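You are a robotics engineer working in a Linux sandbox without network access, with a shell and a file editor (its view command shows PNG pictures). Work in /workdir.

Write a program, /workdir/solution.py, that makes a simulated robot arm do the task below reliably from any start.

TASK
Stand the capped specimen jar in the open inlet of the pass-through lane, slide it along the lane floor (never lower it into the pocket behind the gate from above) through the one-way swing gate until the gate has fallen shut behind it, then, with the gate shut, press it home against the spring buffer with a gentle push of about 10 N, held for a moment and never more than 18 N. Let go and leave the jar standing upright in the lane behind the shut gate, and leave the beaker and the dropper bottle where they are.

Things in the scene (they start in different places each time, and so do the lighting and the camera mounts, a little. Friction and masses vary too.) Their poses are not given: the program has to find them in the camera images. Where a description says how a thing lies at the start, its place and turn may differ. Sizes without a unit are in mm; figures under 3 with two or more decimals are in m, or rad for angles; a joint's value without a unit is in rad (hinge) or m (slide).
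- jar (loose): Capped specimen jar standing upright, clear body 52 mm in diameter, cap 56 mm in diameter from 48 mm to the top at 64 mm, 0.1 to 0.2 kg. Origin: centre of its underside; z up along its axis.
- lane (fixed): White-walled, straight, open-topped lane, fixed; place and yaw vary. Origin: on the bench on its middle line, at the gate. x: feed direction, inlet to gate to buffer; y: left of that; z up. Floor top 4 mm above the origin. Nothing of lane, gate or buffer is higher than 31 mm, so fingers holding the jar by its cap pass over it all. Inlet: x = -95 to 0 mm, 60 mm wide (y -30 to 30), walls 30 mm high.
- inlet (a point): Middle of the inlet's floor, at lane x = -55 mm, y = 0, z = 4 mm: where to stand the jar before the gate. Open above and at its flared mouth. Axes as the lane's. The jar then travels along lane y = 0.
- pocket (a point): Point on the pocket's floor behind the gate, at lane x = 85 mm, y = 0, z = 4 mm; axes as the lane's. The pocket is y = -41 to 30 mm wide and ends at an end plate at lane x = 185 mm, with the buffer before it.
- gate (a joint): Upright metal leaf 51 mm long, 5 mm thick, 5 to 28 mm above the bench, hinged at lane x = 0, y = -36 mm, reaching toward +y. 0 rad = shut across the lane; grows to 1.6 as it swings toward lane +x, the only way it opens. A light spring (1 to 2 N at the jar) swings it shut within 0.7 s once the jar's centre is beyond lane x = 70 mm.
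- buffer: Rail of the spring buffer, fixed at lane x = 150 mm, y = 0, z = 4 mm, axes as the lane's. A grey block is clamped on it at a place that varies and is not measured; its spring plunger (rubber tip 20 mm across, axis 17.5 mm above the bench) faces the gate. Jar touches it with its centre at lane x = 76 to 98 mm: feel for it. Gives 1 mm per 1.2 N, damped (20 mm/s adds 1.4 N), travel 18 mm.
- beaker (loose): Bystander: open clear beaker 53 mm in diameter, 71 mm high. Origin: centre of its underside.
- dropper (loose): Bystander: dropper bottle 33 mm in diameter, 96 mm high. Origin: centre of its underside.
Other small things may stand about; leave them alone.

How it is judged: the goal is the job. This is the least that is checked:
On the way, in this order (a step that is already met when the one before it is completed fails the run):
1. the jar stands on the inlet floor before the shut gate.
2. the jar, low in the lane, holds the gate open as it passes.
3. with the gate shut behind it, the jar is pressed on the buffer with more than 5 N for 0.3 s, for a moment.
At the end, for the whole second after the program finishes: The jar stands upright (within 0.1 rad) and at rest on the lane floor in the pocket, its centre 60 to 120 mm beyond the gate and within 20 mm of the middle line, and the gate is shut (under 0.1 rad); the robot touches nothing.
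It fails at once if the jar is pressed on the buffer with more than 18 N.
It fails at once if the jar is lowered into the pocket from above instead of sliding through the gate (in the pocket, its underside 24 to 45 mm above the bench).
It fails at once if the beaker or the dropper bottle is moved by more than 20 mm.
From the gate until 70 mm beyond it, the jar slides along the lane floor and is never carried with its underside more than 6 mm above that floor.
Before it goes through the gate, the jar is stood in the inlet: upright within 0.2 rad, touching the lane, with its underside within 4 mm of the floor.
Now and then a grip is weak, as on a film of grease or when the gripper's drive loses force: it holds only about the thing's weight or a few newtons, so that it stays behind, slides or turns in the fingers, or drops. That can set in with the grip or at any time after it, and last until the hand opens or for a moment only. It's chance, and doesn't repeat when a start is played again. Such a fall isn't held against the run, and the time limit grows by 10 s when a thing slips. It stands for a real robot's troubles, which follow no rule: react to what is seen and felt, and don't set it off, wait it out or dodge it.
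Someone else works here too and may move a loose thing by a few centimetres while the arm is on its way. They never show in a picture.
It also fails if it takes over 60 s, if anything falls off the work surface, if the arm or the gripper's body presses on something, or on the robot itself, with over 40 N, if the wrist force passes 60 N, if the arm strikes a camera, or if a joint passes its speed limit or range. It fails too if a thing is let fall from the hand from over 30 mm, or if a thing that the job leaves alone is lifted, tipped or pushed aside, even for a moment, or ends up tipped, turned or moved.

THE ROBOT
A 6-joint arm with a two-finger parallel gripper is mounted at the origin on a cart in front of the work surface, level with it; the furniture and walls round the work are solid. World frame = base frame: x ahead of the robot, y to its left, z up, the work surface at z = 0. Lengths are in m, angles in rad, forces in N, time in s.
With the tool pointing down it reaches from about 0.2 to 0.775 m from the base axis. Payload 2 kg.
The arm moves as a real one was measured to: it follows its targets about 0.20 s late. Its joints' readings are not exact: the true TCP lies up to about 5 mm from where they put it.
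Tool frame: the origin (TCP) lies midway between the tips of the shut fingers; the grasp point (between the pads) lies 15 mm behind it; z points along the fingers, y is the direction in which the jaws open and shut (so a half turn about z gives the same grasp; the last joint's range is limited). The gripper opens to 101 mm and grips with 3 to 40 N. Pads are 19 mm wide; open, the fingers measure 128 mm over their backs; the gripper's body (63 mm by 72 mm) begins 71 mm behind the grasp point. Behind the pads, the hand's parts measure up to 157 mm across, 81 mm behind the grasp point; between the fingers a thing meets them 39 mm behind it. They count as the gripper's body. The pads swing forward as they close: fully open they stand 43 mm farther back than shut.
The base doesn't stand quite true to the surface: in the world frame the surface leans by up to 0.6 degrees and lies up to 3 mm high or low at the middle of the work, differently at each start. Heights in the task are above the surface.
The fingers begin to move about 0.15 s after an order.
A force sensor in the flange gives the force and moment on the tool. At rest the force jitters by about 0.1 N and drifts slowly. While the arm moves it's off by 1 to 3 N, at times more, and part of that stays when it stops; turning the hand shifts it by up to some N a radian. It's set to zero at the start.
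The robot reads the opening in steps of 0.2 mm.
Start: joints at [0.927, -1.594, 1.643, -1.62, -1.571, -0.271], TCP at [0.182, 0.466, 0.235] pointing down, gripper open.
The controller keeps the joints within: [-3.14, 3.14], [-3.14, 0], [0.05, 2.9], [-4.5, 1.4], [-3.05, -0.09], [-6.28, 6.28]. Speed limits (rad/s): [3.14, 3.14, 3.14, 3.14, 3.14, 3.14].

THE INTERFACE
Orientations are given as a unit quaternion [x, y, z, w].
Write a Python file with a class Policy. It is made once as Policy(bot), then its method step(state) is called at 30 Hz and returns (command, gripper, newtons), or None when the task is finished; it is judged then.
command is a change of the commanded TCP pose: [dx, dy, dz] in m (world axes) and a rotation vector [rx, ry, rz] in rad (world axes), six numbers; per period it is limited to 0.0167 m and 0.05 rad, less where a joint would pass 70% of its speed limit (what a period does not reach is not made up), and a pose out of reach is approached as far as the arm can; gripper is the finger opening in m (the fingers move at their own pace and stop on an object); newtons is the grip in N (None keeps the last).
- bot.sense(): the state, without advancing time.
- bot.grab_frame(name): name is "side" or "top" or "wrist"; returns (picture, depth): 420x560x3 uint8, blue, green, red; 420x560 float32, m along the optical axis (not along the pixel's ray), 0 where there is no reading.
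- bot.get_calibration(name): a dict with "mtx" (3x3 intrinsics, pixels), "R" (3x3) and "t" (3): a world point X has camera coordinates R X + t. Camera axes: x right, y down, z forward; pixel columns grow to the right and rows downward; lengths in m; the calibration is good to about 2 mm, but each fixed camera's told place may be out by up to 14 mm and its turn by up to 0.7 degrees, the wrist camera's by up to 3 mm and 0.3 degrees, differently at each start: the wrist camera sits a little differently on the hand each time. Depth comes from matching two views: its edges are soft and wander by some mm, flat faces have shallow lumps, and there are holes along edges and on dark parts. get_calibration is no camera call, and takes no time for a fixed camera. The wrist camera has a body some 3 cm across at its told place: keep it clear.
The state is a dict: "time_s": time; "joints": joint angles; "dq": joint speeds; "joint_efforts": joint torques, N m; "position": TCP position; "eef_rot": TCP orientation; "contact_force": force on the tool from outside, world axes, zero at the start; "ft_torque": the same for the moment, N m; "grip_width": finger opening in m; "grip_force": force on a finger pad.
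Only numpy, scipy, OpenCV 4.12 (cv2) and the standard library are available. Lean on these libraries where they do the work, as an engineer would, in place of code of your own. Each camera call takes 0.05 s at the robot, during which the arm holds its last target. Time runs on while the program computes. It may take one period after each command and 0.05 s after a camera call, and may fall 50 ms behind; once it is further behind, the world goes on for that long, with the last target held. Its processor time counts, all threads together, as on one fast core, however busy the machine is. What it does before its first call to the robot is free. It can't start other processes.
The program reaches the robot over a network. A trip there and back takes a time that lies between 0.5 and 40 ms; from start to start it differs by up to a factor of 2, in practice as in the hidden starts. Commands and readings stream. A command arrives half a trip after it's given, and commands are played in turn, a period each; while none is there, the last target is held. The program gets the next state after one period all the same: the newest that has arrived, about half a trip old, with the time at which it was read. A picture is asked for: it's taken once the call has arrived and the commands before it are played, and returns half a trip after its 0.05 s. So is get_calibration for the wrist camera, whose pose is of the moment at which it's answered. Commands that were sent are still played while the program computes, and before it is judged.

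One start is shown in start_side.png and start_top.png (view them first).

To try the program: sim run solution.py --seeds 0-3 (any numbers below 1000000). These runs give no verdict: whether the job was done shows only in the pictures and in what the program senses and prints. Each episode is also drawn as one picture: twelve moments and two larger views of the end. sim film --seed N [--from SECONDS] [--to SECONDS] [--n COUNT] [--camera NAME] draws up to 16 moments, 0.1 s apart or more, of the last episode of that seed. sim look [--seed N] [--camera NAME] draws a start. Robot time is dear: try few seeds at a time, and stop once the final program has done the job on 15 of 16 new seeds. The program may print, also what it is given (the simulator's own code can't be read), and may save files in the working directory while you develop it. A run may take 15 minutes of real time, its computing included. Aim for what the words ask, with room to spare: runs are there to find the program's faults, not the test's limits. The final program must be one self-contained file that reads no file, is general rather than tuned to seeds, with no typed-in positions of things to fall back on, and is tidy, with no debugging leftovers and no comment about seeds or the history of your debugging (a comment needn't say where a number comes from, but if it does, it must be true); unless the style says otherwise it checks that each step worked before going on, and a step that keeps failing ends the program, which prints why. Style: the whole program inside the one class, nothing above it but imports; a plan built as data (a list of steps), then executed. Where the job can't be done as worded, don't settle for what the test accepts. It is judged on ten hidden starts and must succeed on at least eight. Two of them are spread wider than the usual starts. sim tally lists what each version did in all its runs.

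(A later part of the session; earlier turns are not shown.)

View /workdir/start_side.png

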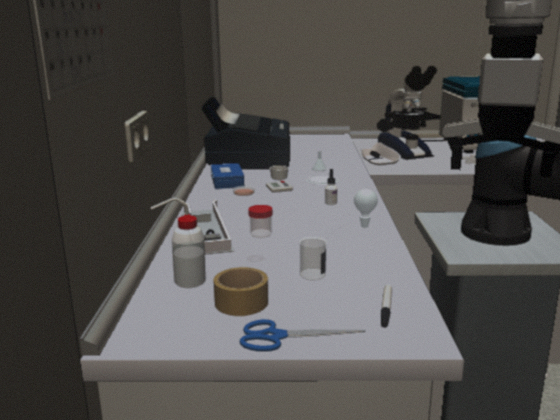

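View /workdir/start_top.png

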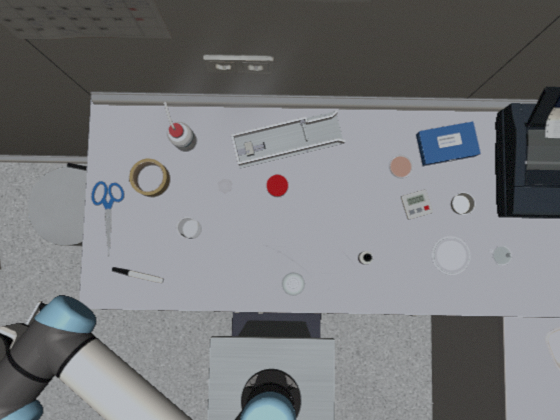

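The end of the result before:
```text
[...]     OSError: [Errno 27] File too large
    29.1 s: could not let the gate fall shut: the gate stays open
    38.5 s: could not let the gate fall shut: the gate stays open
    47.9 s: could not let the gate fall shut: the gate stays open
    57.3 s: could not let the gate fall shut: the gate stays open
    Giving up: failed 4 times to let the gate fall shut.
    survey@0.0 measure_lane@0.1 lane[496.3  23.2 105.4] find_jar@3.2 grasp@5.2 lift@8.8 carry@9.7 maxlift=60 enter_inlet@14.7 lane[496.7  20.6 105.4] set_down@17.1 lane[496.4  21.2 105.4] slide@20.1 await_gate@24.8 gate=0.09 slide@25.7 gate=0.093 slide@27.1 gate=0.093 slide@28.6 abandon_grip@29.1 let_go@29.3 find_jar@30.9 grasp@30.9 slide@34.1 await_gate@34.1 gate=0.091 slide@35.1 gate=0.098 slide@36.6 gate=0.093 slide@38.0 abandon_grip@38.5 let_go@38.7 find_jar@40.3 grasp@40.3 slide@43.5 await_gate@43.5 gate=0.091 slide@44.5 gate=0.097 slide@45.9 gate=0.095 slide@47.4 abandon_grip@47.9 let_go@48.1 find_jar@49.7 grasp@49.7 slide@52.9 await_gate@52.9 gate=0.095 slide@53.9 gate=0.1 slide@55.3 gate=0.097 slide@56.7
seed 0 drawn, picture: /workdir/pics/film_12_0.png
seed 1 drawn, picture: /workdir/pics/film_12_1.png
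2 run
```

```bash
cd /workdir; ls -la data/r_*; cat > an.py <<'E'
import pickle,sys,numpy as np,cv2
np.set_printoptions(suppress=True,linewidth=200)
d=pickle.load(open('data/%s.pkl'%sys.argv[1],'rb'));t0,t1,k=float(sys.argv[2]),float(sys.argv[3]),int(sys.argv[4])
for l in d['log'][::k]:
    if t0<=l['time_s']<=t1:print('%.2f %-11s'%(l['time_s'],l['cur']),'z%.2f dz%.2f'%(l['position'][2]*1e3,(l['target']-l['position'])[2]*1e3),None if l['jl'] is None else (l['jl']*1e3).round(1),None if l['load'] is None else l['load'].round(1),'w%.1f f%.1f'%(l['grip_width']*1e3,l['grip_force']))
for t,c,x in d['caps']:
    if t0<=t<=t1:print('%.2f'%t,c,None if x is None else ((x[0]*1e3).round(1),round(x[1],3),None if x[2] is None else (x[2]*1e3).round(1)))
E
python3 an.py r_6388 5 32 5
cat > v5.py <<'E'
import pickle,sys,numpy as np,cv2
d=pickle.load(open('data/r_6388.pkl','rb'))
fs=[f for f in d['frames'] if f[1] in('enter_inlet','set_down','await_gate','check_result')]
fs=[fs[1],fs[3],fs[-3],fs[-1]]
cv2.imwrite('a.png',np.vstack([np.hstack([f[3] for f in fs]),np.hstack([cv2.applyColorMap(np.clip((f[4]/1e4-.1)/.2*255,0,255).astype(np.uint8),cv2.COLORMAP_TURBO) for f in fs])]))
E
python3 v5.py
```

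View /workdir/a.png

View /workdir/pics/film_12_1.png

```text
-rw-r--r-- 1 agent agent 67108864 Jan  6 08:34 data/r_4964.pkl
-rw-r--r-- 1 agent agent 33886659 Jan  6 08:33 data/r_6388.pkl
5.06 find_jar    z170.06 dz-0.06 None None w100.0 f0.0
5.22 grasp       z170.02 dz-0.02 None None w100.0 f0.0
5.48 grasp       z169.98 dz-5.82 None None w100.0 f0.0
5.65 grasp       z166.28 dz-32.72 None None w86.5 f0.0
5.82 grasp       z145.65 dz-51.12 None None w81.9 f0.0
5.98 grasp       z111.39 dz-37.06 None None w81.9 f0.0
6.15 grasp       z84.69 dz-11.67 None None w81.9 f0.0
6.32 grasp       z75.54 dz-2.52 None None w81.9 f0.0
6.48 grasp       z73.50 dz-0.48 None None w81.9 f0.0
6.73 grasp       z73.06 dz-1.85 None None w81.9 f0.0
6.90 grasp       z71.91 dz-9.61 None None w81.9 f0.0
7.07 grasp       z65.76 dz-13.22 None None w81.9 f0.0
7.23 grasp       z56.84 dz-14.05 None None w81.9 f0.0
7.40 grasp       z47.26 dz-11.03 None None w81.9 f0.0
7.57 grasp       z39.49 dz-3.54 None None w81.9 f0.0
7.73 grasp       z36.67 dz-0.71 None None w81.9 f0.0
7.99 grasp       z36.02 dz-0.06 None None w81.9 f0.0
8.16 grasp       z35.98 dz-0.02 None None w70.7 f0.0
8.32 grasp       z36.47 dz-0.51 None None w53.7 f34.0
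8.49 grasp       z36.45 dz-0.50 None None w53.7 f34.0
8.75 lift        z36.43 dz-0.43 [224.5 274.5] [-0.5  0.8  7. ] w53.7 f34.0
8.92 lift        z36.49 dz4.52 [224.5 274.5] [-0.1  0.1  4.4] w53.7 f34.1
9.08 lift        z38.91 dz10.19 [224.2 275. ] [-1.1  0.9 -1.2] w53.5 f35.9
9.25 lift        z45.61 dz4.34 [224.3 274.9] [-0.5  0.2 -0.8] w53.5 f35.9
9.42 lift        z48.93 dz1.02 [224.3 274.9] [-0.4  0.  -1.6] w53.5 f35.9
9.65 carry       z49.76 dz0.17 [224.2 274.9] [-1.   0.  -1.4] w53.5 f35.9
9.82 carry       z49.83 dz0.07 [224.  274.9] [-0.3 -0.1 -1.8] w53.5 f35.9
9.98 carry       z49.80 dz0.06 [217.7 273.8] [ 1.   1.3 -1.9] w53.5 f35.9
10.22 carry       z49.83 dz0.01 [190.2 265.8] [ 0.3  1.6 -1.3] w53.5 f35.9
10.38 carry       z49.85 dz-0.03 [165.  251.1] [-0.6  1.2 -1.9] w53.5 f35.9
10.62 carry       z49.78 dz0.02 [136.7 215.9] [-0.8 -0.3 -0.9] w53.5 f35.9
10.79 carry       z49.83 dz-0.05 [122.9 192.4] [-2.1  1.8 -0.9] w53.5 f35.9
11.03 carry       z49.77 dz-0.02 [ 95.8 152.9] [-1.6 -1.1 -0.5] w53.5 f35.9
11.19 carry       z49.66 dz0.06 [ 75.5 136.2] [ 0.8  1.4 -1.7] w53.5 f35.9
11.36 carry       z49.59 dz0.10 [ 45.7 123.6] [-0.8  0.3 -1.1] w53.5 f35.9
11.59 carry       z49.59 dz0.07 [  3.8 110.4] [ 0.6  0.8 -0.6] w53.5 f35.9
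11.76 carry       z49.56 dz0.07 [-25.5 104.6] [-0.7 -0.1 -0.4] w53.5 f35.9
12.00 carry       z49.52 dz0.08 [-74.1  99. ] [-1.9 -0.5 -1.9] w53.5 f35.9
12.17 carry       z49.53 dz0.04 [-100.    96.4] [-0.2  0.5 -2.4] w53.5 f35.9
12.33 carry       z49.52 dz0.02 [-131.7   88.7] [ 0.1  0.8 -0.1] w53.5 f35.9
12.57 carry       z49.59 dz-0.07 [-160.2   62.2] [ 0.9  1.6 -1.3] w53.5 f35.9
12.73 carry       z49.79 dz-0.30 [-162.6   33.8] [-2.   0.7 -0.8] w53.5 f35.9
12.97 carry       z49.39 dz0.06 [-146.4    6.2] [-0.6 -0.7 -0.3] w53.5 f35.9
13.13 carry       z49.31 dz0.14 [-141.5    1.4] [-0.4  0.4 -0.7] w53.5 f35.9
13.30 carry       z49.31 dz0.14 [-140.3    0.4] [-1.2  0.3 -1.9] w53.5 f35.9
13.68 enter_inlet z49.31 dz0.13 [-137.9   -0.2] [-0.7  0.9 -1.2] w53.5 f35.9
13.84 enter_inlet z49.31 dz0.14 [-138.2   -0.2] [-0.9  0.7 -1.3] w53.5 f35.9
14.01 enter_inlet z49.31 dz0.14 [-139.3    0. ] [-0.4  1.  -0.9] w53.5 f35.9
14.18 enter_inlet z49.31 dz0.13 [-139.7    0.1] [-0.2  0.9 -1.1] w53.5 f35.9
14.34 enter_inlet z49.31 dz0.14 [-136.5    0.1] [-1.1  0.3 -1.2] w53.5 f35.9
14.51 enter_inlet z49.32 dz0.13 [-126.6    0.1] [-0.5  0.2 -0.2] w53.5 f35.9
14.68 enter_inlet z49.31 dz0.14 [-114.1    0.1] [-0.3  0.1 -1.6] w53.5 f35.9
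14.84 enter_inlet z49.31 dz0.14 [-100.9    0. ] [-0.7  0.7 -1.8] w53.5 f35.9
15.01 enter_inlet z49.31 dz0.14 [-87.7   0. ] [-1.2  0.6 -1.4] w53.5 f35.9
15.18 enter_inlet z49.32 dz0.13 [-74.4   0. ] [-0.3  0.3 -0.8] w53.5 f35.9
15.34 enter_inlet z49.31 dz0.13 [-62.4   0.1] [-0.6  0.7 -2. ] w53.5 f35.9
15.51 enter_inlet z49.32 dz0.13 [-56.6   0.1] [-0.8  0.3 -1.3] w53.5 f35.9
15.68 set_down    z49.32 dz0.13 [-55.5  -0.1] [-0.6 -0.7 -1.2] w53.5 f35.9
16.05 set_down    z49.30 dz-2.14 [-55.2  -0.1] [-0.5  0.2 -1.5] w53.5 f35.9
16.22 set_down    z47.97 dz-5.28 [-55.1  -0.1] [-0.6  0.1 -0.8] w53.5 f35.9
16.38 set_down    z44.33 dz-1.84 [-55.    0.1] [-0.8  0.7 -1.1] w53.5 f35.9
16.55 set_down    z42.76 dz-0.27 [-55.    0.1] [ 0.1  0.2 -1.1] w53.5 f35.9
16.72 set_down    z42.44 dz0.05 [-55.    0.1] [ 0.2  0.3 -1. ] w53.5 f35.9
16.88 set_down    z42.36 dz-0.17 [-55.    0.1] [-0.1 -0.3 -0. ] w53.5 f35.9
17.05 set_down    z42.20 dz-0.51 [-55.    0.1] [-0.3 -0.3  0.1] w53.5 f35.9
17.22 set_down    z41.76 dz-0.57 [-55.    0.1] [-0.1 -0.1 -0. ] w53.5 f35.9
17.38 set_down    z41.29 dz-0.60 [-55.    0.1] [-0.5 -0.5  0.1] w53.5 f35.9
17.55 set_down    z40.79 dz-0.60 [-55.    0.1] [-0.5 -0.2 -0.4] w53.5 f35.9
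17.72 set_down    z40.28 dz-0.59 [-55.    0.1] [-0.1  0.9 -0.4] w53.5 f35.9
17.88 set_down    z39.78 dz-0.59 [-55.    0.1] [-0.3  0.4 -0.2] w53.5 f35.9
18.05 set_down    z39.30 dz-0.61 [-55.    0.1] [-0.2  0.2  2.1] w53.5 f36.1
18.22 set_down    z39.22 dz0.05 [-55.   -0.1] [-0.3  0.5  4.7] w53.5 f36.3
18.38 set_down    z39.28 dz-0.01 [-55.   -0.1] [ 0.2 -0.2  2. ] w53.5 f36.1
18.55 slide       z39.29 dz-0.03 [-55.  -0.] [-0.3 -0.4  1.6] w53.5 f36.0
18.79 slide       z39.29 dz-0.05 [-55.  -0.] [-0.8 -0.4  1.6] w53.5 f36.0
18.96 slide       z39.29 dz-0.04 [-53.7  -0. ] [-1.  -0.5  1.8] w53.5 f36.0
19.12 slide       z39.31 dz-0.05 [-50.3  -0. ] [-1.3 -0.   2.2] w53.5 f36.1
19.29 slide       z39.33 dz-0.06 [-45.2  -0.1] [-1.3  0.5  1.5] w53.5 f36.1
19.46 slide       z39.36 dz-0.09 [-39.5  -0.1] [-0.7  0.3  2.3] w53.5 f36.1
19.69 slide       z39.40 dz-0.10 [-32.6  -0.1] [-1.2 -0.2  2.5] w53.5 f36.1
19.86 slide       z39.42 dz-0.08 [-27.6  -0.1] [-1.3  0.1  2.3] w53.5 f36.1
20.02 slide       z39.45 dz-0.08 [-22.1  -0.1] [-1.9  0.1  2.5] w53.5 f36.1
20.19 slide       z39.47 dz-0.07 [-16.4  -0.1] [-2.5 -0.   2.8] w53.5 f36.1
20.36 slide       z39.49 dz-0.05 [-10.6  -0.1] [-3.5  1.1  2.5] w53.5 f36.2
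20.59 slide       z39.55 dz-0.07 [-3.8 -0. ] [-2.8  0.3  3.1] w53.5 f36.2
20.76 slide       z39.58 dz-0.04 [1.2 0. ] [-3.1  1.7  3.3] w53.5 f36.2
20.93 slide       z39.63 dz-0.02 [6.9 0. ] [-3.3  2.8  2.9] w53.5 f36.2
21.09 slide       z39.67 dz0.01 [12.8  0.1] [-2.5  1.4  3.6] w53.5 f36.2
21.26 slide       z39.71 dz0.04 [18.7  0.1] [-2.2  1.5  3.7] w53.5 f36.2
21.50 slide       z39.77 dz0.04 [25.7  0.1] [-1.7  2.   2.5] w53.5 f36.2
21.67 slide       z39.81 dz0.03 [30.6  0.1] [-1.2  1.7  2.1] w53.5 f36.1
21.83 slide       z39.86 dz0.03 [36.3  0.1] [-1.   1.3  3.1] w53.5 f36.1
22.00 slide       z39.89 dz0.05 [42.1  0.1] [-1.3  2.   3. ] w53.5 f36.1
22.17 slide       z39.93 dz0.06 [48.   0.1] [-1.3  1.6  2.3] w53.5 f36.1
22.40 slide       z39.98 dz0.04 [54.9  0.1] [-0.6  1.9  2.5] w53.5 f36.1
22.57 slide       z40.03 dz0.03 [60.   0.1] [-0.8  1.3  2.7] w53.5 f36.1
22.73 slide       z40.08 dz0.00 [65.3  0.1] [-0.2  1.8  2.7] w53.5 f36.1
22.90 slide       z40.07 dz0.03 [69.2  0.1] [-0.3  0.1  1.3] w53.5 f36.1
23.07 slide       z40.09 dz-0.01 [71.6 -0. ] [-1.4  0.4  1.8] w53.5 f36.1
23.30 await_gate  z40.09 dz-0.03 [73.3 -0. ] [-0.5  0.2  1.6] w53.5 f36.1
23.47 await_gate  z40.10 dz-0.05 [73.8 -0. ] [-0.9  0.2  1.5] w53.5 f36.1
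23.63 await_gate  z40.10 dz-0.06 [73.8 -0. ] [-1.   0.1  1.8] w53.5 f36.1
23.80 await_gate  z40.10 dz-0.07 [73.9 -0. ] [-0.9  0.2  2. ] w53.5 f36.1
23.97 await_gate  z40.09 dz-0.07 [73.8 -0. ] [-0.8  0.4  1.9] w53.5 f36.1
24.29 press       z40.10 dz-0.08 [73.8 -0. ] [-1.   0.1  1.7] w53.5 f36.1
24.46 press       z40.09 dz-0.07 [74.2 -0. ] [-1.4  0.3  1.8] w53.5 f36.1
24.62 press       z40.09 dz-0.06 [75.5 -0. ] [-0.6 -0.2  2.3] w53.5 f36.1
24.79 press       z40.12 dz-0.07 [77.1 -0.1] [-1.1  0.7  2.2] w53.5 f36.1
24.96 press       z40.12 dz-0.08 [78.8 -0.1] [-0.8  0.6  1.8] w53.5 f36.1
25.12 press       z40.14 dz-0.09 [80.4 -0.1] [-1.1 -0.1  1.9] w53.5 f36.1
25.29 press       z40.15 dz-0.10 [82.1 -0.1] [-0.9 -0.1  2.5] w53.5 f36.1
25.46 press       z40.14 dz-0.08 [83.7 -0.1] [-0.9  0.5  2. ] w53.5 f36.1
25.62 press       z40.16 dz-0.09 [85.4 -0.1] [-1.3 -0.1  2.6] w53.5 f36.1
25.79 press       z40.17 dz-0.07 [87.1 -0.1] [-1.   0.1  2.6] w53.5 f36.1
25.96 press       z40.19 dz-0.06 [88.7 -0.1] [-1.3 -0.   2.6] w53.5 f36.1
26.12 press       z40.22 dz-0.06 [90.4 -0.1] [-0.9 -0.4  2.4] w53.5 f36.1
26.29 press       z40.23 dz-0.07 [92.1 -0.1] [-0.8  0.1  1.3] w53.5 f36.1
26.46 press       z40.23 dz-0.07 [93.8 -0. ] [-1.1  0.3  2.1] w53.5 f36.1
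26.62 press       z40.25 dz-0.09 [95.4 -0. ] [-1.5 -0.1  2. ] w53.5 f36.1
26.79 press       z40.25 dz-0.08 [97.  -0.1] [-1.8  0.3  1.7] w53.5 f36.1
26.96 press       z40.25 dz-0.07 [98.5 -0.1] [-3.3  0.4  2.7] w53.5 f36.1
27.12 press       z40.26 dz-0.06 [99.9 -0.1] [-4.7  0.2  2.3] w53.5 f36.2
27.29 press       z40.28 dz-0.05 [101.3  -0.1] [-5.8  0.1  2.6] w53.5 f36.2
27.46 press       z40.30 dz-0.04 [102.6  -0.2] [-7.4  0.6  3.3] w53.5 f36.3
27.62 press       z40.32 dz-0.01 [103.6  -0.2] [-8.3  0.6  3.7] w53.5 f36.3
27.79 press       z40.36 dz-0.00 [104.4  -0.2] [-9.   0.7  3.2] w53.5 f36.3
27.96 press       z40.39 dz0.01 [104.9  -0.2] [-9.9  1.   2.8] w53.5 f36.3
28.12 press       z40.39 dz0.04 [105.3  -0.2] [-9.5  0.5  2.7] w53.5 f36.3
28.29 press       z40.41 dz0.05 [105.6  -0.2] [-10.    0.8   3. ] w53.5 f36.3
28.46 press       z40.42 dz0.06 [105.8  -0.2] [-10.1   0.8   2.5] w53.5 f36.3
28.62 press       z40.45 dz0.06 [105.9  -0.2] [-10.3   0.5   2.2] w53.5 f36.3
28.87 ease_off    z40.46 dz0.06 [106.   -0.2] [-10.    0.4   2.7] w53.5 f36.3
29.03 ease_off    z40.46 dz0.06 [105.   -0.2] [-8.9  0.2  2.1] w53.5 f36.3
29.20 ease_off    z40.42 dz0.09 [103.2  -0.1] [-7.1 -0.2  1.4] w53.5 f36.2
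29.37 ease_off    z40.40 dz0.07 [101.1  -0.1] [-4.3 -0.3  0.9] w53.5 f36.1
29.53 ease_off    z40.37 dz0.08 [99. -0.] [-1.3  0.3 -0.5] w53.5 f36.1
29.70 ease_off    z40.34 dz0.11 [97.5  0. ] [-0.7 -0.7 -0.8] w53.5 f36.1
29.87 let_go      z40.32 dz0.13 None [-0.4 -0.1 -0.1] w53.5 f36.1
30.03 let_go      z40.41 dz0.04 None [0.1 0.1 1.5] w64.9 f0.0
30.20 let_go      z40.46 dz0.07 None [ 0.2 -0.1  1. ] w81.9 f0.0
30.37 let_go      z40.57 dz9.63 None [ 0.1 -0.1  1.2] w81.9 f0.0
30.53 let_go      z46.35 dz33.68 None [-0.9 -0.   1. ] w81.9 f0.0
30.70 let_go      z67.77 dz31.35 None [0.1 0.5 1.1] w81.9 f0.0
30.87 let_go      z90.00 dz10.45 None [-0.4  0.5  2.2] w81.9 f0.0
31.03 let_go      z98.27 dz2.18 None [-0.7  0.1  0.9] w81.9 f0.0
31.20 let_go      z100.02 dz0.43 None [-0.1 -0.3  1.2] w81.9 f0.0
5.22 find_jar (array([444.1, 255.6,  71. ]), np.float64(0.005), None)
6.52 grasp (array([443.7, 255.8,  71. ]), np.float64(0.004), None)
7.80 grasp (array([443.5, 255.9,  71. ]), np.float64(0.006), None)
8.62 grasp (array([441.2, 257.5,  71.2]), np.float64(0.013), None)
9.55 lift (array([441.3, 257.5,  71.1]), np.float64(0.012), array([ 0. , -0. , -0.1]))
9.98 carry (array([441.2, 257.5,  71.1]), np.float64(0.009), array([-0. ,  0. , -0.1]))
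10.45 carry (array([441.3, 257.5,  71.1]), np.float64(0.008), array([ 0.1, -0. , -0.1]))
10.93 carry (array([441.3, 257.5,  71. ]), np.float64(0.011), array([ 0.1, -0. , -0.1]))
11.39 carry (array([441.7, 257.4,  71. ]), np.float64(0.006), array([ 0.4, -0.1, -0.1]))
11.86 carry (array([441.5, 257.4,  71.1]), np.float64(0.01), array([ 0.3, -0.1, -0.1]))
12.33 carry (array([441.2, 257.5,  71.1]), np.float64(0.007), array([-0. , -0. , -0.1]))
12.80 carry (array([441.2, 257.5,  71. ]), np.float64(0.006), array([-0. ,  0. , -0.1]))
13.33 enter_inlet (array([441.2, 257.5,  71. ]), np.float64(0.009), array([-0. ,  0. , -0.2]))
13.33 enter_inlet (array([ 599.4, -170.4,   83.9]), np.float64(0.008), None)
15.68 enter_inlet (array([441.2, 257.5,  71. ]), np.float64(0.009), array([-0.1, -0. , -0.2]))
15.68 set_down (array([622.9, -90.9,  83.9]), np.float64(0.007), None)
18.55 set_down (array([441.3, 257.5,  71. ]), np.float64(0.013), array([ 0. , -0. , -0.2]))
19.46 slide (array([441.3, 257.5,  71. ]), np.float64(0.012), array([ 0. , -0. , -0.2]))
20.36 slide (array([441.2, 257.5,  71. ]), np.float64(0.007), array([-0. , -0. , -0.2]))
21.26 slide (array([441.2, 257.6,  71.1]), np.float64(0.007), array([-0.1,  0. , -0.1]))
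22.17 slide (array([441.2, 257.5,  71. ]), np.float64(0.008), array([-0.1,  0. , -0.1]))
23.07 slide (array([441.2, 257.5,  71. ]), np.float64(0.01), array([-0. , -0. , -0.2]))
24.10 await_gate (array([441.2, 257.5,  71. ]), np.float64(0.011), array([-0. , -0. , -0.2]))
28.69 press (array([441.2, 257.4,  71. ]), np.float64(0.01), array([-0.1, -0.1, -0.2]))
31.33 check_result (array([669.4,  54. ,  74.8]), np.float64(0.008), None)
```

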